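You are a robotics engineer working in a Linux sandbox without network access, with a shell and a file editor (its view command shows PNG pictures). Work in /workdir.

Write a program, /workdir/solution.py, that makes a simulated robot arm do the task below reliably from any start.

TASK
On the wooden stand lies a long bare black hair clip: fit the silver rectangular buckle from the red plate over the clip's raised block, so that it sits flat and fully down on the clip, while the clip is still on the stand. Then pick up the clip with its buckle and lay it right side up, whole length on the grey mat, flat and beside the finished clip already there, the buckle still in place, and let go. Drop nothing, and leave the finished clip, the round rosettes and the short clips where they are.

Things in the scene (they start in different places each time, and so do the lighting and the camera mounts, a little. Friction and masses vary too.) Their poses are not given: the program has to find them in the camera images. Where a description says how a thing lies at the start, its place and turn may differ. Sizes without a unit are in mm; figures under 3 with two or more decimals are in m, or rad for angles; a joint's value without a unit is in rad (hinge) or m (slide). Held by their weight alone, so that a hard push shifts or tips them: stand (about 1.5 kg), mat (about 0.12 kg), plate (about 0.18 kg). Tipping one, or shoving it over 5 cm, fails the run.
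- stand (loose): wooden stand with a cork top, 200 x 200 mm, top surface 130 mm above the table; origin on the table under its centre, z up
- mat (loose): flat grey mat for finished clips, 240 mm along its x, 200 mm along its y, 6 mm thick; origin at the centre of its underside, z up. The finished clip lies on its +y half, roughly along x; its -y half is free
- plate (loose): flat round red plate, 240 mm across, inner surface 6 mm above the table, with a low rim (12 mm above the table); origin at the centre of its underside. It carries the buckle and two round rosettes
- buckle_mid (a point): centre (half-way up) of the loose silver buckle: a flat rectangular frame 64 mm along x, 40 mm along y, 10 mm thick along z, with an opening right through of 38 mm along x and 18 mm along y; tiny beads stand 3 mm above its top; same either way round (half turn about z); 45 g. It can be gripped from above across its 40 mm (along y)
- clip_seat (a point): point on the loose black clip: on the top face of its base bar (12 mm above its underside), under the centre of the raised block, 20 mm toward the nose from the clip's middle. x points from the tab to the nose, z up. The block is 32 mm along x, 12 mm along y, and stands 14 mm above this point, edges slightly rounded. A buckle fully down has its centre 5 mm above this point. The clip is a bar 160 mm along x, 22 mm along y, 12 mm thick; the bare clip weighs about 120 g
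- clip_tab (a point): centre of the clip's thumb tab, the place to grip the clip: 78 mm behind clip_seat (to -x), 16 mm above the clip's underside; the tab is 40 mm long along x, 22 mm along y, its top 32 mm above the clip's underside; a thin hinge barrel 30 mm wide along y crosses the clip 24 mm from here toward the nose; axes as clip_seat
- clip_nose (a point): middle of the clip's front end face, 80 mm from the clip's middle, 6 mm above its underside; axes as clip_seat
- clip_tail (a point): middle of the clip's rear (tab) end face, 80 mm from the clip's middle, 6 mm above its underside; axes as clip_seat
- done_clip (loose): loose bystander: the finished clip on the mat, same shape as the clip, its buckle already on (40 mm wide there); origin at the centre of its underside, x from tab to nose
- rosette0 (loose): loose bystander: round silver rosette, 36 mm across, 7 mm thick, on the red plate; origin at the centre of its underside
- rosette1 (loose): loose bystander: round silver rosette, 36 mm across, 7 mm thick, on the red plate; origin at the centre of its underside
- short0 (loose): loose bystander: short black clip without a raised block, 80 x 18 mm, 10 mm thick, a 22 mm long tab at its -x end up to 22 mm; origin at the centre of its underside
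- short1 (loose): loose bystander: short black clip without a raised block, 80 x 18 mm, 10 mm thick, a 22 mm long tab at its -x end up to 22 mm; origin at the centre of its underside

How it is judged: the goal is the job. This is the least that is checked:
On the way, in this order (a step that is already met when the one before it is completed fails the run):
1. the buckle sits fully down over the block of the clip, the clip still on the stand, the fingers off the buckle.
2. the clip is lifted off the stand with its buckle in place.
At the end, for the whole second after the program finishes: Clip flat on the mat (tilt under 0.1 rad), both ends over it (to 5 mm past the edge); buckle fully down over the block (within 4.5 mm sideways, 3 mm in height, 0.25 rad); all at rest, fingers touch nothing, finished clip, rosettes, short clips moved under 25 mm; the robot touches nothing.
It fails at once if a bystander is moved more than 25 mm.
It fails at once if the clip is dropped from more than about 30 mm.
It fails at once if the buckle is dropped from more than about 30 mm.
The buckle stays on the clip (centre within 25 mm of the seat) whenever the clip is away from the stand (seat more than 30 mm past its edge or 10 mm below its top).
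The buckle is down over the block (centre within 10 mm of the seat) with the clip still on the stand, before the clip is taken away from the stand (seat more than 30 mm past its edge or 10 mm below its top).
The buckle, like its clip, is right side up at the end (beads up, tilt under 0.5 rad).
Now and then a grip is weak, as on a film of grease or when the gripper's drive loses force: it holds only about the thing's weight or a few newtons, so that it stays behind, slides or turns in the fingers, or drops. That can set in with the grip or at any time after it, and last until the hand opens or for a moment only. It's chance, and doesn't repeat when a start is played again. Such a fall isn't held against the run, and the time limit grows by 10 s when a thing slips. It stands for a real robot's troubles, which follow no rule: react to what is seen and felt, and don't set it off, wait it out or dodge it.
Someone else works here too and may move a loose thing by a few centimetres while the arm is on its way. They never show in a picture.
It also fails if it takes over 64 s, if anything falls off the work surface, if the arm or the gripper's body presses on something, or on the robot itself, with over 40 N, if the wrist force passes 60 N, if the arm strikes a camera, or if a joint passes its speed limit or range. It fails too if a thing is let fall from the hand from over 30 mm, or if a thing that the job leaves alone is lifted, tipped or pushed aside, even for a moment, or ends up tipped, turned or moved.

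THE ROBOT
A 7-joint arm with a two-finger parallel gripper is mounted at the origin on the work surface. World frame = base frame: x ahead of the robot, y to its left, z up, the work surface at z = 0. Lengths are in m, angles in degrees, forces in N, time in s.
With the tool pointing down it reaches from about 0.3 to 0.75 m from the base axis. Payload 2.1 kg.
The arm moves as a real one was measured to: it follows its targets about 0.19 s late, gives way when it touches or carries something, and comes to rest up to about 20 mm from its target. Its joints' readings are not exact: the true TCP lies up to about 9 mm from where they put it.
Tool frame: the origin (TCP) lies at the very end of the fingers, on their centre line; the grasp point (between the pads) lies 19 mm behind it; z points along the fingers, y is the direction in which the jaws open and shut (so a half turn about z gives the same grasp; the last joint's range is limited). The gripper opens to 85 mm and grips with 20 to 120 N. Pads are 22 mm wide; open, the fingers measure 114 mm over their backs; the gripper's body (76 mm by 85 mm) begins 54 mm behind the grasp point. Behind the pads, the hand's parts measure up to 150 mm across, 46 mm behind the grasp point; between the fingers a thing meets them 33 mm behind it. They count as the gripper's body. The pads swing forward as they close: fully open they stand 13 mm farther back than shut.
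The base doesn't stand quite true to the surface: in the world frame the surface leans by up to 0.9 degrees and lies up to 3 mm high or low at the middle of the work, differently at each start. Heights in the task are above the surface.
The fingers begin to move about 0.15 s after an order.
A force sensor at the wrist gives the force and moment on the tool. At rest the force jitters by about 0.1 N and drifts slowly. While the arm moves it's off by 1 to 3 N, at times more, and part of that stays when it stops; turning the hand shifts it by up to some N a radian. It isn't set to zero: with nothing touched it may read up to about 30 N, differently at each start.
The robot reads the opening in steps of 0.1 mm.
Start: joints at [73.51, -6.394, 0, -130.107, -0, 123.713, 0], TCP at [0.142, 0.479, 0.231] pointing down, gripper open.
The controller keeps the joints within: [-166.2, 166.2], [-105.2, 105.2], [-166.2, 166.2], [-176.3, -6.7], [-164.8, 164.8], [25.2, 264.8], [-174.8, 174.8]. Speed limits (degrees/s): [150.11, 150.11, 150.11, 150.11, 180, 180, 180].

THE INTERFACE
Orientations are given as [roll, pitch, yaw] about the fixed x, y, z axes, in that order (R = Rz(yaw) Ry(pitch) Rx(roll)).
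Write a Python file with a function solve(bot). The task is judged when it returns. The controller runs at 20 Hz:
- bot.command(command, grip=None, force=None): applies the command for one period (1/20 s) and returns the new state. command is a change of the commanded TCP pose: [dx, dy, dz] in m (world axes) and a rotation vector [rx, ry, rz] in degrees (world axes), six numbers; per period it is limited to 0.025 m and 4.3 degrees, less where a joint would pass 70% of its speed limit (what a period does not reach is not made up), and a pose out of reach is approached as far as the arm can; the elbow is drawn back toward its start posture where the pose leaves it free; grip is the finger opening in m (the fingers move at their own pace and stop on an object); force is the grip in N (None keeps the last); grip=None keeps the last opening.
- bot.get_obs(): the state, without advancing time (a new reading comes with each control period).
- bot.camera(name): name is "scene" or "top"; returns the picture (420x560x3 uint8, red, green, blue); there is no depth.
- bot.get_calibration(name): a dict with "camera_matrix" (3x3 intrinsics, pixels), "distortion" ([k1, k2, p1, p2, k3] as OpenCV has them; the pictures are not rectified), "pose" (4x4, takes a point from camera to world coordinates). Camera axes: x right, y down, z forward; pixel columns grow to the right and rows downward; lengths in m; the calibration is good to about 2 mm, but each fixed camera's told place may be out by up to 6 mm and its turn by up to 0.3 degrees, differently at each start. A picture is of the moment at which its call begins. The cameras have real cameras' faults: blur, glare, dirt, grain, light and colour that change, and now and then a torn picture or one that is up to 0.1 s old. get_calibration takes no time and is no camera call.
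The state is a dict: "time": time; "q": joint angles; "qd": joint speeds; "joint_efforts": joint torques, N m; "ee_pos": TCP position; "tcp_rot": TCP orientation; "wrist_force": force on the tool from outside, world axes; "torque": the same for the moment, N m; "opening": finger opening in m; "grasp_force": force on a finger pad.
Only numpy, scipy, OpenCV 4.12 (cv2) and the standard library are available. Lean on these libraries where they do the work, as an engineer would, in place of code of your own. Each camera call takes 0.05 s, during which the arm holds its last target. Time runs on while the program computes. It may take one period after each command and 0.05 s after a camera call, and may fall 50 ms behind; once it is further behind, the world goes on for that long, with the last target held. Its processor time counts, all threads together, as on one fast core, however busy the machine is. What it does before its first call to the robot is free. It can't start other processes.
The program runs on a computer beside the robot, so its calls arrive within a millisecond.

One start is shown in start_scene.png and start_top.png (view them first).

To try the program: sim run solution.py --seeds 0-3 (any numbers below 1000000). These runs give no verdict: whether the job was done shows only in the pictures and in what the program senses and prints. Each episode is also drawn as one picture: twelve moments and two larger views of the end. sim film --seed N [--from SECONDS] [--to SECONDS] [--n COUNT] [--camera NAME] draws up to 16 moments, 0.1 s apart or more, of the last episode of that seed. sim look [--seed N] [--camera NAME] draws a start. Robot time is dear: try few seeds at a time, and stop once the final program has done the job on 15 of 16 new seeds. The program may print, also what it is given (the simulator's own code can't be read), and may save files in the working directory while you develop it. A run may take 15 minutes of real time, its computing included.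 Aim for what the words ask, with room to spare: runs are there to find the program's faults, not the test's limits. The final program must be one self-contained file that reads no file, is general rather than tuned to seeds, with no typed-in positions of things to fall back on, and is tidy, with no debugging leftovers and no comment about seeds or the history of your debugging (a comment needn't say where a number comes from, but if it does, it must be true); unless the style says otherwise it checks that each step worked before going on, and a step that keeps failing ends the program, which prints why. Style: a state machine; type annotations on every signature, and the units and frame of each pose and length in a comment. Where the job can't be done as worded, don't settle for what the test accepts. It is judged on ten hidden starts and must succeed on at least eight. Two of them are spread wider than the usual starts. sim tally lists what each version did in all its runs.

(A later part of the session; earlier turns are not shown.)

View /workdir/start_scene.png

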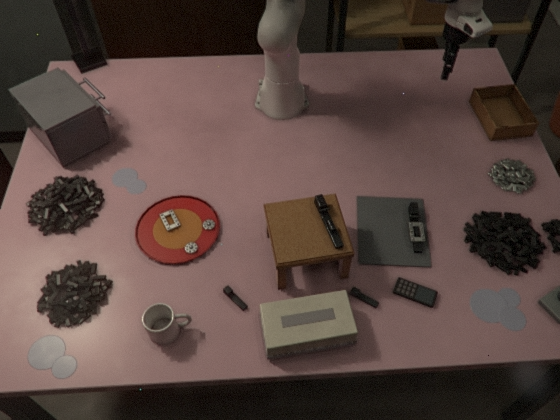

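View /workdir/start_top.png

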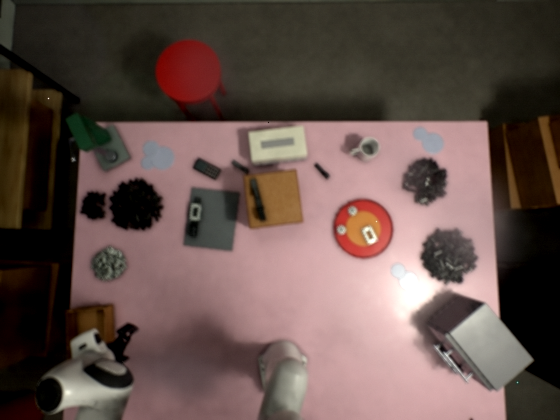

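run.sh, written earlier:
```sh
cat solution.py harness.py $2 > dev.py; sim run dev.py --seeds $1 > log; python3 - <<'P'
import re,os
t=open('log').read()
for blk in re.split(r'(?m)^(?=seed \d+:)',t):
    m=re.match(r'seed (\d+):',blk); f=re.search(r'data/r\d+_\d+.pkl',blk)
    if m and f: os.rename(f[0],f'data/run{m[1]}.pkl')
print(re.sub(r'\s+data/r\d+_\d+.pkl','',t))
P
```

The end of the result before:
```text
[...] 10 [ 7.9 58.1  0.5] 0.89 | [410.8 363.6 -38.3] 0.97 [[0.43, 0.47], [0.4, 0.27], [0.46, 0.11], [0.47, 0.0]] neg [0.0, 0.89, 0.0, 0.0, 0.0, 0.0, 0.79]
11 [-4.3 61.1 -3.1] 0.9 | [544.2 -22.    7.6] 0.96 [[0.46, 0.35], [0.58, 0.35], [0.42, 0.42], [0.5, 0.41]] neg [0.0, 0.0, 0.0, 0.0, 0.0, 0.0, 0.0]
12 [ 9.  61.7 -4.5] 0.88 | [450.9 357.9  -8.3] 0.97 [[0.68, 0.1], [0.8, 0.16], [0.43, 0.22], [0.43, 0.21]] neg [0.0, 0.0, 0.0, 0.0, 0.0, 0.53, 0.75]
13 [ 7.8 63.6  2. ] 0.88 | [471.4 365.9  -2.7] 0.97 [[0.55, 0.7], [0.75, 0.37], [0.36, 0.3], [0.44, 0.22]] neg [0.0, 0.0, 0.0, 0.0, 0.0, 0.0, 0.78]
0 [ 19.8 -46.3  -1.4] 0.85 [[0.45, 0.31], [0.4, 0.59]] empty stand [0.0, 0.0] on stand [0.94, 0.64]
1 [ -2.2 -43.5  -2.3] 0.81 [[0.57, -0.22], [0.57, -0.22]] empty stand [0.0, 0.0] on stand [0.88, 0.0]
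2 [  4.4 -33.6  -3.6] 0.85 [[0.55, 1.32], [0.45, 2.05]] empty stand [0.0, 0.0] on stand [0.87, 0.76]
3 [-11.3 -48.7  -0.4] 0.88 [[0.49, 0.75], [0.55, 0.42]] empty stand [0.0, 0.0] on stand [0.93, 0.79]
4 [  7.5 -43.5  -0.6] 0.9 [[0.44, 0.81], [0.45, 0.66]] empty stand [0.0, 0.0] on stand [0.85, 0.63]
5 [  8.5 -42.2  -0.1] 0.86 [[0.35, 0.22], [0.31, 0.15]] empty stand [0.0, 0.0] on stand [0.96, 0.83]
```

```bash
cd /workdir && cat solution.py
```

```bash
cd /workdir && cat run.sh harness.py summ.py t17.py t7.py ed.py show2.py; ls data pics; sim tally
```

```text
"""Fit the silver buckle on the hair clip on the stand, then lay the clip on the mat.

Units and frames
    Lengths are in m and angles in rad, unless a comment says mm. Forces are in N, times in s.
    A pose is [x, y, z, roll, pitch, yaw], with R = Rz(yaw) Ry(pitch) Rx(roll).
    arm frame:  the world frame as the arm's readings give it.
    seen frame: the world frame as the scene camera gives it, with the table at z = 0.
                It differs from the arm frame by a shift that is measured at each work place:
                in x and y from pictures of the hand, in z by touch.
    hand frame: origin at the TCP, y along the jaws' travel, z from the fingertips to the wrist.
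    The frame of a thing has its origin at the centre of its underside, x along its length, z up.
"""
from __future__ import annotations

from collections import Counter, deque
from enum import Enum, auto
from typing import Any, Callable, Sequence

import cv2
import numpy as np
from scipy.optimize import least_squares
from scipy.spatial.transform import Rotation

Array = np.ndarray
Model = list[Array]  # layers, far to near; each is (solids, corners, 3), top face's corners last
Shape = Callable[[Array, Array], tuple[Array, Array]]  # plan x, y -> (on it, next to it)
X, Y, Z, ROLL, PITCH, YAW = range(6)

# Heights above the table, m.
PLATE_TOP = 0.006
MAT_TOP = 0.006
STAND_TOP = 0.130
TRAVEL_HEIGHT = 0.225  # of the TCP: clears the stand and the clip on it

# Sizes in plan, m.
STAND_SIZE = np.array([0.200, 0.200])
MAT_SIZE = np.array([0.240, 0.200])
CLIP_LENGTH = 0.160

# Places on the clip, clip frame, m.
SEAT = np.array([0.020, 0.0, 0.012])  # the origin of a buckle that is fully down
BLOCK_HEIGHT = 0.014  # above the seat
TAB_GRIP = np.array([-0.056, 0.0, 0.005])  # the TCP when the tab is gripped
PIVOT = np.array([-0.056, 0.0, 0.019])  # about which the clip turns in a weak grip

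# Widths across the jaws, m.
BUCKLE_WIDTH = 0.040
TAB_WIDTH = 0.022
FINGER_THICKNESS = 0.0145
ROSETTE_RADIUS = 0.018

# The part of the table that the arm reaches ahead of itself: centre and half sizes, seen frame, m.
WORK_CENTRE = np.array([0.53, 0.0])
WORK_SPAN = np.array([0.23, 0.55])


class Failure(Exception):
    """The job can't go on; the message says why."""


# ---------------------------------------------------------------------------------- geometry

def make_pose(position: Sequence[float], yaw: float = 0.0, pitch: float = 0.0) -> Array:
    return np.array([*position[:3], 0.0, pitch, yaw], float)


def rotation(pose: Array) -> Rotation:
    return Rotation.from_euler("xyz", pose[3:])


def compose(frame: Array, local: Array) -> Array:
    """A pose that is given relative to `frame`, in the frame that `frame` is given in."""
    turn = rotation(frame)
    return np.r_[frame[:3] + turn.apply(local[:3]), (turn * rotation(local)).as_euler("xyz")]


def inverse(pose: Array) -> Array:
    back = rotation(pose).inv()
    return np.r_[-back.apply(pose[:3]), back.as_euler("xyz")]


def raised(pose: Array, height: float) -> Array:
    """The pose `height` m higher."""
    return pose + make_pose((0.0, 0.0, height))


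def wrap(angle: float, period: float) -> float:
    """The equivalent of `angle` that is nearest to zero."""
    return (angle + period / 2) % period - period / 2


def distance(a: Array, b: Array) -> float:
    """Horizontal distance between two poses or points, m."""
    return float(np.hypot(*(a[:2] - b[:2])))


def outline(x0: float, x1: float, y0: float, y1: float, z: float) -> Array:
    """Corners (m) of a level rectangle given in mm."""
    return np.array([(x0, y0, z), (x1, y0, z), (x1, y1, z), (x0, y1, z)]) / 1000


def box(x0: float, x1: float, y0: float, y1: float, z0: float, z1: float,
        bevel: float = 0.0) -> Array:
    """Corners (m) of a box given in mm, its level edges bevelled."""
    inner = (x0 + bevel, x1 - bevel, y0 + bevel, y1 - bevel)
    return np.vstack([outline(*inner, z0), outline(x0, x1, y0, y1, z0 + bevel),
                      outline(x0, x1, y0, y1, z1 - bevel), outline(*inner, z1)])


def placed(model: Model, pose: Array) -> Model:
    turn = rotation(pose).as_matrix()
    return [layer @ turn.T + pose[:3] for layer in model]


# Each in its own frame, mm.
BUCKLE: Model = [np.array([box(-32, 32, 9, 20, 0, 10), box(-32, 32, -20, -9, 0, 10),
                           box(19, 32, -20, 20, 0, 10), box(-32, -19, -20, 20, 0, 10)])]
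CLIP: Model = [box(-80, 80, -11, 11, 0, 12, 2)[None],  # bar
               box(-78, -38, -11, 11, 10, 31.5, 2.5)[None],  # tab
               box(-38, -30, -15, 15, 15, 23, 2)[None],  # hinge barrel
               box(4, 36, -6, 6, 10.5, 26, 1.5)[None]]  # block
BLOCK_TOP: Model = [box(4, 36, -6, 6, 20, 26, 1.5)[None]]


def clip_models(pose: Array, buckled: bool) -> list[Model]:
    """The clip at `pose`; if buckled, then also the buckle and the block's top standing out."""
    if not buckled:
        return [placed(CLIP, pose)]
    return [placed(CLIP, pose), placed(BUCKLE, compose(pose, make_pose(SEAT))),
            placed(BLOCK_TOP, pose)]


def pad_setback(opening: float) -> float:
    """How far (m) the fingertips stand behind the TCP: they swing on links about 57 mm long."""
    link, inset = 0.057, 0.0059
    return float(np.sqrt(link**2 - inset**2) - np.sqrt(link**2 - (opening / 2 - inset) ** 2))


def hand_models(opening: float) -> tuple[Model, Model, Model]:
    """Rough shapes of the +y finger, the -y finger and all that is above them, hand frame."""
    gap, tip = 500 * opening, 1000 * pad_setback(opening)  # mm
    finger = np.array([
        np.vstack([outline(-11, 11, gap, gap + 7, tip), outline(-11, 11, gap, gap + 8, tip + 38)]),
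        np.vstack([outline(-7, 7, gap + 4, gap + 11, tip + 22),
                   outline(-13, 13, gap, gap + 24, tip + 50)])])
    knuckle = np.vstack([outline(-16, 16, gap, gap + 30, tip + 50),
                         outline(-18, 18, 10, 60 + 0.3 * gap, 105)])
    palm = np.vstack([outline(-18, 18, -30, 30, 75), outline(-38, 38, -43, 43, 125)])
    mirror = np.array([1, -1, 1])
    wrist = box(-45, 45, -45, 45, 160, 320)
    wrist_knob = placed([box(0, 90, -28, 28, 172, 215)], make_pose((0, 0, 0), -np.pi / 4))[0]
    body = [np.array([knuckle, knuckle * mirror, palm]), np.array([wrist, wrist_knob])]
    return [finger], [finger * mirror], body


# ------------------------------------------------------------------------------------ vision

def rectangle(x: Array, y: Array, length: float, width: float) -> Array:
    return (np.abs(x) <= length / 2) & (np.abs(y) <= width / 2)


def slab_shape(length: float, width: float, margin: float) -> Shape:
    """A rectangle against a strip around it; sizes in m."""
    def shape(x: Array, y: Array) -> tuple[Array, Array]:
        inside = rectangle(x, y, length, width)
        return inside, rectangle(x, y, length + 2 * margin, width + 2 * margin) & ~inside
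    return shape


def ring_shape(inner: float, outer: float, margin: float) -> Shape:
    """A ring against a strip around it; radii and margin in m."""
    def shape(x: Array, y: Array) -> tuple[Array, Array]:
        radius = np.hypot(x, y)
        return (radius >= inner) & (radius <= outer), (radius > outer) & (radius <= outer + margin)
    return shape


def buckle_shape(x: Array, y: Array) -> tuple[Array, Array]:
    frame = rectangle(x, y, 0.064, 0.040) & ~rectangle(x, y, 0.038, 0.018)
    return frame, rectangle(x, y, 0.076, 0.052) & ~frame


def angles(centre: float, half_range_deg: float, step_deg: float) -> Array:
    return centre + np.radians(np.arange(-half_range_deg, half_range_deg, step_deg))


def grow(mask: Array, pixels: int) -> Array:
    disc = cv2.getStructuringElement(cv2.MORPH_ELLIPSE, (2 * pixels + 1,) * 2)
    return cv2.dilate(mask.astype(np.uint8), disc) > 0


class Window:
    """A part of the picture in which models are drawn to a fraction of a pixel."""

    OVERSAMPLE = 4

    def __init__(self, camera: Camera, models: Sequence[Model], margin: int) -> None:
        corners = camera.project(np.vstack([c.reshape(-1, 3) for model in models for c in model]))
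        self.camera = camera
        self.origin = np.maximum(corners.min(0).astype(int) - margin, 0)  # pixels
        end = np.minimum(corners.max(0).astype(int) + margin + 2, camera.SIZE)
        if np.any(end <= self.origin):
            raise Failure("the work is out of the camera's view")
        self.size = tuple(int(n) for n in end - self.origin)
        self.area = np.s_[self.origin[1]:end[1], self.origin[0]:end[0]]

    def labels(self, models: Sequence[Model]) -> Array:
        """Oversampled drawing: the sides of model k are 2k + 1, its tops 2k + 2, the rest 0."""
        canvas = np.zeros(np.multiply(self.size[::-1], self.OVERSAMPLE), np.uint8)
        for k, model in enumerate(models):
            for layer in model:
                fine = (self.camera.project(layer) - self.origin + 0.5) * self.OVERSAMPLE - 0.5
                solids = np.rint(16 * fine).astype(np.int32)
                for solid in solids:
                    cv2.fillConvexPoly(canvas, cv2.convexHull(solid), 2 * k + 1, shift=4)
                for solid in solids:
                    cv2.fillConvexPoly(canvas, solid[-4:], 2 * k + 2, shift=4)
        return canvas

    def coverage(self, labels: Array, label: int) -> Array:
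        """The share (0 to 255) of each pixel that has this label."""
        return cv2.resize(cv2.compare(labels, label, cv2.CMP_EQ), self.size,
                          interpolation=cv2.INTER_AREA)

    def mask(self, models: Sequence[Model]) -> Array:
        return self.coverage(self.labels(models), 0) < 128


class Camera:
    """The scene camera. Points and poses are in the seen frame."""

    SIZE = (560, 420)  # pixels

    def __init__(self, calibration: dict[str, Any]) -> None:
        matrix = np.array(calibration["camera_matrix"], float)
        to_world = np.array(calibration["pose"], float)
        self.position = to_world[:3, 3]
        self.projection = matrix @ np.linalg.inv(to_world)[:3]
        self.maps = cv2.initUndistortRectifyMap(
            matrix, np.array(calibration["distortion"], float), None, matrix, self.SIZE,
            cv2.CV_32FC1)

    def develop(self, a: Array, b: Array, c: Array) -> Array:
        """The undistorted median of three frames, which leaves out a torn or stale one."""
        median = np.maximum(np.minimum(a, b), np.minimum(np.maximum(a, b), c))
        return cv2.remap(median, *self.maps, cv2.INTER_CUBIC).astype(np.float32)

    def project(self, points: Array) -> Array:
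        rays = points @ self.projection[:, :3].T + self.projection[:, 3]
        return rays[..., :2] / rays[..., 2:]

    def point_at(self, pixel: Array, height: float) -> Array:
        """The point at `height` that is seen at `pixel`."""
        ray = np.linalg.solve(self.projection[:, :3], [*pixel, 1.0])
        return self.position + ray * (height - self.position[Z]) / ray[Z]

    def plan_view(self, feature: Array, corner: Array, height: float, size: Array,
                  cell: float) -> Array:
        """The level plane at `height` from above: rows along x, columns along y, `cell` m each."""
        to_world = np.array([[0, cell, corner[X]], [cell, 0, corner[Y]], [0, 0, height], [0, 0, 1]])
        return cv2.warpPerspective(
            feature, self.projection @ to_world, (int(size[Y] / cell), int(size[X] / cell)),
            flags=cv2.INTER_LINEAR | cv2.WARP_INVERSE_MAP, borderMode=cv2.BORDER_REPLICATE)


class Picture:
    """One look at the scene, and what can be found in it. Poses are in the seen frame."""

    def __init__(self, camera: Camera, image: Array) -> None:
        self.camera = camera
        self.red, self.green, self.blue = red, green, blue = cv2.split(image)
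        self.total = red + green + blue + 30
        self.silver = blue - np.clip(red - green, 0, 50)
        # The buckle glints and is patchy with shade, but is always greyer than cork or plate.
        warmth = 300 * (red - blue) / (red + blue + 40)
        self.buckle_likeness = 0.5 * blue - warmth
        self.buckle_colours = cv2.merge([warmth, 0.3 * blue])
        # Linear in the colours, as a veil of glare would tint the hue of a black thing.
        self.clip_colours = cv2.merge([0.5 * green, red - blue])

    def match(self, feature: Array, shape: Shape, radius: float, height: float, centre: Array,
              span: Array | float, cell: float, yaws: Sequence[float] = (0.0,),
              hidden: Sequence[Model] = ()) -> tuple[Array, float]:
        """Coarse search of a level plane for a flat shape; returns its pose and its contrast.

        The shape lies within `radius` of its origin, which is sought within `span` of `centre`,
        in steps of `cell` (all in m). What `hidden` covers counts neither for nor against it.
        """
        half = int(np.ceil(radius / cell))
        reach = np.broadcast_to(span, 2) + half * cell
        frame = (centre[:2] - reach, height, 2 * reach + cell, cell)
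        view = self.camera.plan_view(feature, *frame)
        blind = self.camera.plan_view(self.covered(hidden).astype(np.float32), *frame) > 0.5
        view[blind] = np.percentile(view, (10, 90)).mean()
        x, y = np.mgrid[-half:half + 1, -half:half + 1] * cell
        results = []
        for yaw in yaws:
            on, beside = shape(np.cos(yaw) * x + np.sin(yaw) * y, np.cos(yaw) * y - np.sin(yaw) * x)
            kernel = (on / on.sum() - beside / beside.sum()).astype(np.float32)
            _, contrast, _, spot = cv2.minMaxLoc(cv2.matchTemplate(view, kernel, cv2.TM_CCORR))
            place = frame[0] + cell * (np.array(spot[::-1]) + half)
            results.append((make_pose((*place, height), yaw), contrast))
        return max(results, key=lambda result: result[1])

    def slide(self, feature: Array, window: Window, on: Array, beside: Array, pose: Array,
              span: float) -> tuple[Array, float]:
        """Slide two masks of a window over the feature, by up to about `span` m.

        Returns `pose`, moved level to where the feature is most clearly high on the first mask
        and low on the second, and the correlation there.
        """
        pixel = self.camera.project(pose[:3])
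        reach = np.abs(self.camera.project(pose[:3] + span * np.eye(3)[:2]) - pixel).max(0)
        reach = np.ceil(reach).astype(int)
        area = cv2.getRectSubPix(feature, tuple(int(n) for n in window.size + 2 * reach),
                                 tuple(window.origin + (np.array(window.size) - 1) / 2))
        scores = cv2.matchTemplate(area, on.astype(np.float32), cv2.TM_CCOEFF_NORMED,
                                   mask=(on | beside).astype(np.uint8))
        _, score, _, spot = cv2.minMaxLoc(np.where(np.abs(scores) <= 1, scores, -1))
        return np.r_[self.camera.point_at(pixel + spot - reach, pose[Z]), pose[3:]], score

    def snap(self, feature: Array, model: Model, pose: Array, hidden: Sequence[Model]) -> Array:
        """The coarse pose near `pose` of a model that shows in the feature; `hidden` moves along."""
< truncated lines 324-906 >
...e.fit(
                picture.clip_colours, lambda p: clip_models(compose(p, inverse(pivot)), buckled),
                compose(start, pivot), (X, Y, PITCH), hidden)
            return quality, seen, buckled

        fits = [attempt(0.0, self.buckled, 0.0), attempt(0.0, self.buckled, 0.016)]
        if max(quality for quality, _, _ in fits) < self.GOOD_FIT + 0.08:
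            fits += [attempt(droop, buckled, 0.012) for droop in np.arange(0.0, 1.6, 0.25)
                     for buckled in {self.buckled, False}]
        quality, seen, buckled = max(fits, key=lambda fit: fit[0] - 0.05 * (fit[2] != self.buckled))
        if quality < self.GOOD_FIT:
            self.report("the held clip is not clear in the picture; going by touch")
            return 0.0
        self.shift[:2] += seen[:2] - expected[:2]
        self.buckled = buckled
        return seen[PITCH]

    def search_for_clip(self, picture: Picture, hidden: Sequence[Model], last: Array) -> bool:
        """Find the clip on the stand, on the mat or on the table, first near the place `last`."""
        below = [*hidden, *self.no_go_zones()]
        places = sorted([(self.stand, 0.075, hidden), (self.mat, 0.09, below)],
                        key=lambda place: distance(place[0], last))
        for surface, span, cover in (*places, (make_pose((*last[:2], 0.0)), 0.25, below)):
            for buckled in (True, False):
                clip, quality = picture.find_clip(surface, span, buckled, cover)
                if quality > self.GOOD_FIT:
                    self.clip, self.buckled = clip, buckled
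                    return True
        return False

    def search_for_buckle(self, picture: Picture, hidden: Sequence[Model]) -> bool:
        """Find the buckle on the plate, on the stand or on the table."""
        plate, below = picture.find_plate(hidden), [*hidden, *self.no_go_zones()]
        places = ((plate, 0.095, hidden), (self.stand, 0.085, hidden),
                  (make_pose((*WORK_CENTRE, 0.0)), WORK_SPAN, below))
        buckle, quality = max((picture.find_buckle(*place) for place in places),
                              key=lambda found: found[1])
        if quality < self.FAIR_FIT:
            return False
        x, y, z = np.abs(compose(inverse(self.clip), buckle)[:3])
        if x < 0.09 and y < 0.03 and z < 0.01:  # it lies on the clip, so higher than supposed
            pixel = self.camera.project(buckle[:3])
            buckle[:3] = self.camera.point_at(pixel, buckle[Z] + SEAT[Z] + BLOCK_HEIGHT / 2)
        self.buckle = buckle
        self.rosettes = picture.find_rosettes(plate, buckle)
        return True

    def no_go_zones(self) -> list[Model]:
        """The stand and the finished clip, which a search of the table must pass over."""
        return [placed([box(-100, 100, -100, 100, -130, 0)[None]], self.stand),
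                placed([box(-90, 90, -26, 26, 0, 32)[None]], compose(self.mat, self.finished))]

    # ---- states

    def survey(self) -> State:
        """Find everything while the arm is out of the way."""
        picture = self.look()
        plate, self.stand, self.mat = picture.find_plate(), picture.find_stand(), picture.find_mat()
        finished, _ = picture.find_clip(self.mat, 0.09, True)
        self.finished = compose(inverse(self.mat), finished)
        self.clip, _ = picture.find_clip(self.stand, 0.075, False)
        self.buckle, quality = picture.find_buckle(plate, 0.085)
        if quality < self.FAIR_FIT:
            return self.recover("no buckle seen on the plate", State.SURVEY)
        self.rosettes = picture.find_rosettes(plate, self.buckle)
        return State.PICK_BUCKLE

    def pick_buckle(self) -> State:
        """Line the fingers up by sight, feel for the surface, and grip."""
        def above(height: float) -> Array:
            # A little toward the robot's base: the hand drifts outward as it starts to rise.
            return compose(make_pose(self.buckle, yaw), make_pose((-0.005, 0.0, height)))

        yaw = wrap(self.buckle[YAW], np.pi)
        self.arm.grip = self.buckle_opening()
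        self.travel(above(0.048))
        self.arm.settle()
        picture = self.look()
        if not self.register_fingers(picture):
            return self.recover("the fingers are not clear in the picture", State.REASSESS)
        seen, quality = picture.find_buckle(self.buckle, 0.012, self.hand_in_view())
        if quality < self.FAIR_FIT or distance(seen, self.buckle) > 0.008:
            return self.recover("the buckle is no longer where it was", State.REASSESS)
        self.buckle = seen
        yaw += wrap(seen[YAW] - yaw, np.pi)
        self.go(above(0.018))
        if self.buckle[Z] > STAND_TOP + SEAT[Z]:  # astray on the clip: keep above the bar
            self.arm.descend(self.buckle[Z] - 0.004 - self.shift[Z], self.FEELING_SPEED)
        elif self.feel_surface(self.buckle):
            self.arm.step(raised(self.arm.target, pad_setback(self.arm.opening) + 0.002))
        else:
            return self.recover("no surface under the buckle", State.REASSESS)
        self.arm.set_grip(0.0, 50.0)
        if not self.holds(BUCKLE_WIDTH):
            self.arm.set_grip(self.buckle_opening(), 40.0)
            return self.recover("the fingers missed the buckle", State.REASSESS)
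        self.held = make_pose(compose(inverse(self.hand), self.buckle)[:3] * (1, 0, 1))
        self.tries[State.FIT_BUCKLE] = 0
        return State.VIEW_CLIP

    def view_clip(self) -> State:
        """Carry the buckle to the stand, and measure the clip while nothing hides it."""
        if not self.travel(self.vantage(), BUCKLE_WIDTH):
            return self.recover("the buckle slipped out", State.REASSESS)
        self.arm.settle()
        picture = self.look()
        self.stand = picture.find_stand(self.hand_with(BUCKLE))
        clip, quality = picture.find_clip(self.stand, 0.075, False, self.hand_with(BUCKLE))
        if quality < self.GOOD_FIT:
            return self.recover("no clip seen on the stand", State.VIEW_CLIP)
        self.clip, self.clip_view = clip, (picture, clip)
        return State.INSPECT_BUCKLE if self.tries[State.FIT_BUCKLE] else State.TOUCH_BLOCK

    def inspect_buckle(self) -> State:
        """Show the camera the whole buckle against the cork, in case it has turned in the fingers."""
        offset = (0.045, BLOCK_HEIGHT + 0.030)  # across and above the seat, m
        place = self.seat(0.010, self.clear_side(*offset) * offset[0], offset[1])
        view = self.camera.position - place[:3]
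        self.go(self.hand_for(make_pose(place, np.arctan2(view[Y], view[X]))))
        self.arm.settle()
        self.register_buckle(self.look(), check_turn=True)
        return State.TOUCH_BLOCK

    def touch_block(self) -> State:
        """Rest one side of the buckle on the block: one camera can't tell height from range."""
        offset = (0.026, BLOCK_HEIGHT + 0.028)  # across and above the seat, m
        side = self.clear_side(*offset)
        if not self.go(self.hand_for(self.seat(0.0, side * offset[0], offset[1])),
                       carrying=BUCKLE_WIDTH):
            return self.recover("the buckle slipped out", State.REASSESS)
        self.arm.settle()
        picture = self.look()
        seen_above = self.register_buckle(picture)
        if not self.follow_clip(picture):
            return self.recover("the clip is no longer where it was", State.VIEW_CLIP)
        on_block = self.seat(0.0, side * 0.012, BLOCK_HEIGHT)
        self.go(self.hand_for(raised(on_block, 0.018)))
        touched = self.feel(self.hand_for(on_block)[Z])
        if not self.holds(BUCKLE_WIDTH):
            return self.recover("the buckle slipped out", State.REASSESS)
        if not touched:
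            return self.recover("the block was not felt", State.VIEW_CLIP)
        self.note_height(self.hand[Z] + on_block[Z] - compose(self.hand, self.held)[Z], on_block)
        picture, from_above = self.look(), self.shift.copy()
        if not self.register_buckle(picture) or not self.follow_clip(picture):
            return self.recover("the buckle or the clip is not where expected", State.VIEW_CLIP)
        if seen_above and distance(from_above, self.shift) < 0.005:
            self.shift = (self.shift + from_above) / 2
        return State.FIT_BUCKLE

    def fit_buckle(self) -> State:
        """Lower the buckle over the block, and let go if it went all the way down."""
        tries = self.tries[State.FIT_BUCKLE]
        goal = self.hand_for(self.seat(*self.AIMS[tries - 1]))
        self.go(raised(self.aim, 0.020), raised(goal, BLOCK_HEIGHT + 0.020))
        self.arm.hold(0.25)
        seated = goal[Z] - self.shift[Z]  # arm frame
        self.arm.descend(seated - 0.014, self.FEELING_SPEED, gate=seated + BLOCK_HEIGHT)
        if self.holds(BUCKLE_WIDTH) and self.arm.pose[Z] > seated + 0.005:
            again = self.follow_clip(self.look()) and tries != self.FRESH_LOOK_AFTER
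            return self.recover("the buckle caught on the block",
                                State.FIT_BUCKLE if again else State.VIEW_CLIP)
        self.arm.set_grip(0.058, 40.0)
        self.buckled = True
        return State.APPROACH_TAB

    def approach_tab(self) -> State:
        """Go above the tab, and see from there that the clip and its buckle are in place."""
        self.arm.grip = 0.056
        hover = raised(self.tab(), 0.052)
        on_stand = self.clip[Z] > STAND_TOP / 2
        nearby = on_stand and distance(self.aim, hover) < 0.1
        self.travel(hover, height=hover[Z] if nearby else TRAVEL_HEIGHT)
        self.arm.settle()
        picture = self.look()
        if distance(self.felt, self.clip) > 0.1:
            self.register_fingers(picture)
        seen, quality = picture.fit_clip(self.clip, self.buckled, self.hand_in_view())
        if quality < self.GOOD_FIT or distance(seen, self.clip) > 0.010:
            return self.recover("the clip is not as expected", State.REASSESS)
        self.clip = seen
        if self.buckled and on_stand and not self.buckle_is_seated(picture):
            return self.recover("the buckle is not on its seat", State.REASSESS)
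        return State.PICK_CLIP

    def pick_clip(self) -> State:
        """Grip the tab, lift, and see that the clip has come along level."""
        tab = self.tab()
        self.go(raised(tab, 0.030))
        if distance(self.felt, self.clip) < 0.1 and abs(self.felt[Z] - self.clip[Z]) < 0.05:
            blocked = self.arm.descend(tab[Z] + 0.004 - self.shift[Z], 0.028)
        else:
            blocked = not self.feel_surface(self.clip)
            self.arm.step(raised(self.arm.target, pad_setback(self.arm.opening) + 0.006))
        if blocked and self.hand[Z] > tab[Z] + 0.01:
            return self.recover("the fingers can't get down beside the tab", State.REASSESS)
        self.arm.set_grip(0.0, 100.0)
        if not self.holds(TAB_WIDTH):
            self.arm.set_grip(0.056, 40.0)
            return self.recover("the fingers missed the tab", State.REASSESS)
        offset = compose(inverse(self.hand), self.clip)
        self.held = make_pose((offset[X], 0.0, offset[Z]), np.pi * round(offset[YAW] / np.pi),
                              offset[PITCH])
        if not self.go(raised(self.aim, 0.040), carrying=TAB_WIDTH):
            return self.recover("the clip stayed behind", State.REASSESS)
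        self.arm.settle()
        droop = self.inspect_held_clip(self.look())
        if not self.holds(TAB_WIDTH):
            return self.recover("the clip slipped out", State.REASSESS)
        if droop > self.LEVEL:
            self.set_down_clip(self.clip, droop)
            return self.recover("the clip turned in the fingers", State.REASSESS)
        return State.CARRY_CLIP

    def carry_clip(self) -> State:
        """Take the clip high above its resting place, and see how it hangs and where that is now.

        The clip is held askew to the camera: end on, its droop would be ambiguous.
        """
        height = STAND_TOP + 0.045
        goal = self.hand_for(self.resting_place())
        view = self.camera.position - goal[:3]
        facing = np.arctan2(view[Y], view[X])
        goal[Z], goal[YAW] = height, facing + np.copysign(0.55, self.aim[YAW] - facing)
        if not self.travel(goal, TAB_WIDTH, height):
            return self.recover("the clip slipped out", State.REASSESS)
        self.arm.settle()
        picture = self.look()
        buckled, self.droop = self.buckled, self.inspect_held_clip(picture)
        self.mat = picture.find_mat(self.mat, self.hand_with(CLIP))
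        self.stand = picture.find_stand(self.hand_with(CLIP))
        if buckled and not self.buckled:
            return self.recover("the buckle has come off the clip", State.CARRY_CLIP)
        if self.droop > self.LEVEL:
            self.report("the clip has turned in the fingers")
        return State.LAY_CLIP

    def lay_clip(self) -> State:
        """Lower the clip, see that the mat is still there, and set the clip down."""
        grip = self.hand_for(self.resting_place())
        low = raised(grip, 0.040 + CLIP_LENGTH * np.sin(max(self.droop, 0.0)))
        if not self.travel(low, TAB_WIDTH, self.aim[Z]):
            return self.recover("the clip slipped out", State.REASSESS)
        self.arm.settle()
        mat = self.look().find_mat(self.mat, self.hand_with(CLIP))
        if distance(mat, self.mat) > 0.012:
            self.mat = mat
        if not self.set_down_clip(self.resting_place(), self.droop):
            return self.recover("no surface under the clip", State.CARRY_CLIP)
        return State.REASSESS

    def reassess(self) -> State:
        """Draw the empty hand back, see how things lie, and choose the step that is due."""
        if self.arm.grip < TAB_WIDTH + 0.01:
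            self.arm.set_grip(0.056, 40.0)
        last = self.aim
        bearing = np.arctan2(last[Y], last[X])
        self.travel(make_pose((0.36 * np.cos(bearing), 0.36 * np.sin(bearing), 0.28), self.aim[YAW]))
        self.arm.settle()
        picture, hidden = self.look(), self.hand_in_view()
        self.stand, self.mat = picture.find_stand(hidden), picture.find_mat(self.mat, hidden)
        if not self.search_for_clip(picture, hidden, last):
            return self.recover("the clip is not to be seen lying upright", State.REASSESS)
        if self.buckled and self.clip_is_on_mat():
            return State.DONE
        if self.buckled or self.clip[Z] < STAND_TOP / 2:
            return State.APPROACH_TAB
        if not self.search_for_buckle(picture, hidden):
            return self.recover("the buckle is not to be seen", State.REASSESS)
        return State.PICK_BUCKLE


def solve(bot: Any) -> None:
    cv2.setNumThreads(1)
    try:
        Job(bot).run()
    except Failure as failure:
        print(f"Stopped: {failure}")
    else:
        print("Done: the clip lies on the mat with its buckle on.")
```

```text
cat solution.py harness.py $2 > dev.py; sim run dev.py --seeds $1 > log; python3 - <<'P'
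import re,os
t=open('log').read()
for blk in re.split(r'(?m)^(?=seed \d+:)',t):
    m=re.match(r'seed (\d+):',blk); f=re.search(r'data/r\d+_\d+.pkl',blk)
    if m and f: os.rename(f[0],f'data/run{m[1]}.pkl')
print(re.sub(r'\s+data/r\d+_\d+.pkl','',t))
P

# ---------------- dev harness
import pickle, time as _t, os as _os, traceback as _tb
_L={'steps':[],'looks':[],'fits':[],'ev':[]}
_fit=Picture.fit
def _f(self,colours,build,start,free,hidden=(),behind=()):
    r=_fit(self,colours,build,start,free,hidden,behind)
    import sys
    _L['fits'].append(dict(look=len(_L['looks'])-1,who=sys._getframe(1).f_code.co_name,start=start,pose=r[0],q=r[1],models=build(r[0]),hidden=hidden))
    return r
Picture.fit=_f
_step=Arm.step
def _s(self,target):
    _step(self,target); _L['steps'].append((self.target.copy(),self.pose,self.trim.copy(),self.state))
Arm.step=_s
_fr=Arm.frames
def _g(self):
    f=_fr(self); _L['looks'].append((f,self.state,_J[0].shift.copy())); return f
Arm.frames=_g
_J=[]
_init=Job.__init__
def _i(self,bot):
    _init(self,bot); _J.append(self)
Job.__init__=_i
def _wrap(n):
    fn=getattr(Job,n)
    def w(self):
        _L['ev'].append((n,self.arm.state['time'],self.shift.copy(),self.held.copy(),self.clip.copy(),self.arm.pose,self.mat.copy())); return fn(self)
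    setattr(Job,n,w)
for _st in State:
    if _st is not State.DONE: _wrap(_st.name.lower())
_solve=solve
def solve(bot):
    _L['cal']=bot.get_calibration('scene')
    try: _solve(bot)
    except Exception: print(_tb.format_exc()); 
    finally:
        try: _L['end']=[bot.camera('scene') for _ in range(3)]
        except BaseException: pass
        f='data/r%d_%d.pkl'%(_t.time()*1000,_os.getpid()); pickle.dump(_L,open(f,'wb'))
        print(' '.join(f"{e[0]}@{e[1]:.1f}" for e in _L['ev'])); print(f)
import sys,pickle
from solution import *
np.set_printoptions(precision=1,suppress=True,linewidth=200)
for s in sys.argv[1:]:
  L=pickle.load(open(f'data/run{s}.pkl','rb')); o=[]
  for f in L['fits']:
    if f['who']=='find_clip' and (abs(f['pose'][5])>1.6 or f['look']==0): continue
    d=compose(inverse(f['start']),f['pose'])*[1e3,1e3,1e3,57,57,57]
    o.append(f"{f['who'][:12]}:{f['q']:.2f}"+(f"/p{np.degrees(f['pose'][4]):.0f}" if f['who']=='attempt' or abs(d[4])>.5 else ''))
  print(s,' '.join(o))
  ev=[e for e in L['ev'] if e[0]=='fit_buckle']; a=[f for f in L['fits'] if f['who']=='approach_tab']; b=[f for f in L['fits'] if f['who']=='buckle_is_seated']
  if ev and a and b:
    c=ev[-1][4]; U=np.array([1e3,1e3,57.3])
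    print('   yaw',round(np.degrees(c[5])),'tries',len(ev),'shift',ev[-1][2][:3]*1e3,'held',round(ev[-1][3][0]*1e3,1),'clip moved',compose(inverse(c),a[0]['pose'])[[0,1,5]]*U,'buckle vs old seat',compose(inverse(c),b[0]['pose'])[[0,1,5]]*U-[20,0,0])
from t7 import *
import time,glob
def setup(p0):
  j=Job.__new__(Job); j.stand=p0.find_stand(); j.mat=p0.find_mat(); f,q=p0.find_clip(j.mat,.09,True); j.finished=compose(inverse(j.mat),f); return j,q
def spy(p):
  log=[];t0=p.tone;p.tone=lambda *a:(r:=t0(*a),log.append(np.round(r,2).tolist()))[0]; return log
def start(s):
  d=pickle.load(open(f'data/s{s}.pkl','rb')); cam=Camera(d['scene_cal']); p=Picture(cam,cam.develop(*d['scene'][:3]))
  log=spy(p); j,q=setup(p); c2,q2=p.find_clip(j.stand,.075,False); log=log[:]
  neg=[p.find_clip(j.stand,.075,True)[1]]+[p.find_clip(x,sp,b,j.no_go_zones())[1] for b in (True,False) for x,sp in ((j.mat,.09),(make_pose((*j.mat[:2],0)),.25),(make_pose((*j.stand[:2],0)),.25))]
  return s,j.finished[[0,1,5]]*[1e3,1e3,57.3],round(q,2),'|',c2[[0,1,5]]*[1e3,1e3,57.3],round(q2,2),log,'neg',np.round(neg,2).tolist()
def end(s):
    L=pickle.load(open(f'data/run{s}.pkl','rb')); e=L['ev'][-1]
    k,p=job_at(L,-1,e[2],e[3],e[4]); j,_=setup(Picture(k.camera,k.camera.develop(*L['looks'][0][0]))); log=spy(p)
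    c,q=p.find_clip(j.mat,.09,True,[*k.hand_in_view(),*j.no_go_zones()]); q2=[p.find_clip(j.stand,.075,b,k.hand_in_view())[1] for b in (True,False)]
    r=[]
    for f in L['fits']:
      if f['who']=='buckle_is_seated':
        p=Picture(k.camera,k.camera.develop(*L['looks'][f['look']][0])); r=[round(p.find_clip(j.stand,.075,b,f['hidden'])[1],2) for b in (True,False)]
    return s,compose(inverse(j.mat),c)[[0,1,5]]*[1e3,1e3,57.3],round(q,2),log[:2],'empty stand',q2,'on stand',r
for r in Pool(4).map(start,range(14))+Pool(4).map(end,range(6)): print(*r)
from show2 import *
import solution, types
from multiprocessing import Pool
np.set_printoptions(precision=1,suppress=True,linewidth=220)
cv2.setNumThreads(1)
def job_at(L,look,shift,held,clip):
    j=Job.__new__(Job); j.camera=Camera(L['cal']); j.arm=Arm.__new__(Arm); j.arm.state=L['looks'][look][1]; j.shift=shift.copy(); j.held=held.copy(); j.clip=clip
    return j,Picture(j.camera,j.camera.develop(*L['looks'][look][0]))
def one(a):
    s,tmax=a
    L=pickle.load(open(f'data/run{s}.pkl','rb')); out=[];T=[]
    e0=[e for e in L['ev'] if e[0]=='view_clip'][0]; e1=[e for e in L['ev'] if e[0]=='fit_buckle'][0]
    shift=e0[2].copy(); shift[2]=e1[2][2] if s<3 else e0[2][2]; held=e0[3]
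    for f in L['fits']:
        t=L['looks'][f['look']][1]['time']
        if f['who']!='register_buckle' or t>tmax: continue
        r=[t,f['pose'][2]*1e3]
        for v in [1]:
            j,p=job_at(L,f['look'],shift,held,e1[4])
            ratio=300*(p.red-p.blue)/(p.red+p.blue+40)
            ms=j.hand_in_view()
            g=compose(j.hand,j.held); j.shift+=p.snap(p.buckle_likeness,BUCKLE,g,ms[1:])-g
            far,near,body=j.hand_in_view(); ex=compose(j.hand,j.held)
            col=[ratio,cv2.merge([ratio,.3*p.blue]),ratio,cv2.merge([ratio,.3*p.blue])][v]
            hid,beh=([near,body],[placed(CLIP,j.clip),far]) if v<2 else ([near,body,far],[placed(CLIP,j.clip)])
            seen,q=p.fit(col,lambda x:[placed(BUCKLE,x)],ex,(X,Y),hid,beh)
            r+=[*((j.shift+seen-ex)[:2]*1e3),q*100]
            if v==1:T.append(tile(j.camera,L['looks'][f['look']][0],dict(pose=seen,models=[placed(BUCKLE,seen)],hidden=hid),f'{s} {t:.1f} {q:.2f}'))
        out.append(r)
    return s,np.array(out),T[:12]
if __name__=='__main__':
  TT=[]
  for s,o,T in Pool(4).map(one,[(0,15),(1,15),(2,70),(3,22),(4,15),(5,20)]): print(s);print(o);TT+=T
  sheet(TT)
s=open('solution.py').read()
def rep(a,b,n=1):
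    global s
    assert s.count(a)>=1,a
    s=s.replace(a,b) if n==0 else s.replace(a,b,n)
def between(a,b,new):
    global s
    i=s.index(a); j=s.index(b,i); s=s[:i]+new+s[j:]
def save(): open('solution.py','w').write(s)
import sys,pickle
from solution import *
def tile(cam,fr,f,txt,h=26,z=4,zoom=1.5):
    img=cam.develop(*fr); x,y=np.int32(cam.project(f['pose'][:3]+[0,0,.01]))
    o=cv2.resize((255*(np.clip(cv2.getRectSubPix(img,(2*h,2*h),(x-.5,y-.5))[...,::-1],0,255)/255)**.7).astype('uint8'),None,fx=z*zoom,fy=z*zoom,interpolation=cv2.INTER_CUBIC)
    w=Window(cam,f['models'],1); w.origin=np.array([x-h,y-h]); w.size=(2*h,2*h); w.OVERSAMPLE=int(z*zoom)
    for ms,c in ((f['hidden'],(255,80,0)),(f['models'],(0,255,0))):
      lab=w.labels(ms); lab=lab if c[1]>100 else lab>0
      e=(lab!=np.roll(lab,1,0))|(lab!=np.roll(lab,1,1)); o[e]=o[e]*.6+np.array(c)*.4
    cv2.putText(o,txt,(2,14),0,.45,(255,255,255)); return o
def sheet(T,n=6,name='pics/z.png'):
    while len(T)%n: T.append(T[0]*0)
    cv2.imwrite(name,np.vstack([np.hstack(T[i:i+n]) for i in range(0,len(T),n)]))
if __name__=='__main__':
  T=[]
  for s in sys.argv[3:]:
    L=pickle.load(open(f'data/run{s}.pkl','rb')); cam=Camera(L['cal']); k=0
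    for f in L['fits']:
      fr,st,sh=L['looks'][f['look']]
      if f['who'] in sys.argv[1] and k<int(sys.argv[2]):
        k+=1; T.append(tile(cam,fr,f,f"{s} {st['time']:.1f} {f['who'][:16]} {f['q']:.2f}",*((26,4,1.5) if 'register' in sys.argv[1] else (39,4,1))))
  sheet(T)
data:
e1.pkl
probe2.pkl
run0.pkl
run1.pkl
run2.pkl
run3.pkl
run4.pkl
run5.pkl
s0.pkl
s1.pkl
s10.pkl
s11.pkl
s12.pkl
s13.pkl
s2.pkl
s3.pkl
s4.pkl
s5.pkl
s6.pkl
s7.pkl
s8.pkl
s9.pkl

pics:
all_scene.png
all_top.png
film_15_1.png
film_17_0.png
film_17_1.png
film_20_2.png
film_20_3.png
film_20_4.png
film_21_2.png
film_25_2.png
film_25_3.png
film_25_4.png
film_25_5.png
look_1.png
part_0_2.png
part_1_2.png
z.png
z2.png
version 1, grab.py: 2 runs, on seeds 0-1; peak wrist force 0 N, highest fall 0 mm, largest shift of a thing to be left alone 0 mm
version 2, grab.py: 12 runs, on seeds 2-13; peak wrist force 0 N, highest fall 0 mm, largest shift of a thing to be left alone 0 mm
version 3, e1.py: 1 runs, on seeds 1; peak wrist force 9 N, highest fall 0 mm, largest shift of a thing to be left alone 11 mm
version 4, dev.py: 2 runs, on seeds 0-1; peak wrist force 9 N, highest fall 4 mm, largest shift of a thing to be left alone 8 mm
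version 5, dev.py: 3 runs, on seeds 2-4; peak wrist force 11 N, highest fall 4 mm, largest shift of a thing to be left alone 6 mm
version 6, dev.py: 1 runs, on seeds 2; peak wrist force 6 N, highest fall 0 mm, largest shift of a thing to be left alone 3 mm
version 7, dev.py: 4 runs, on seeds 2-5; peak wrist force 10 N, highest fall 4 mm, largest shift of a thing to be left alone 7 mm
The program as it stands hasn't run.
```

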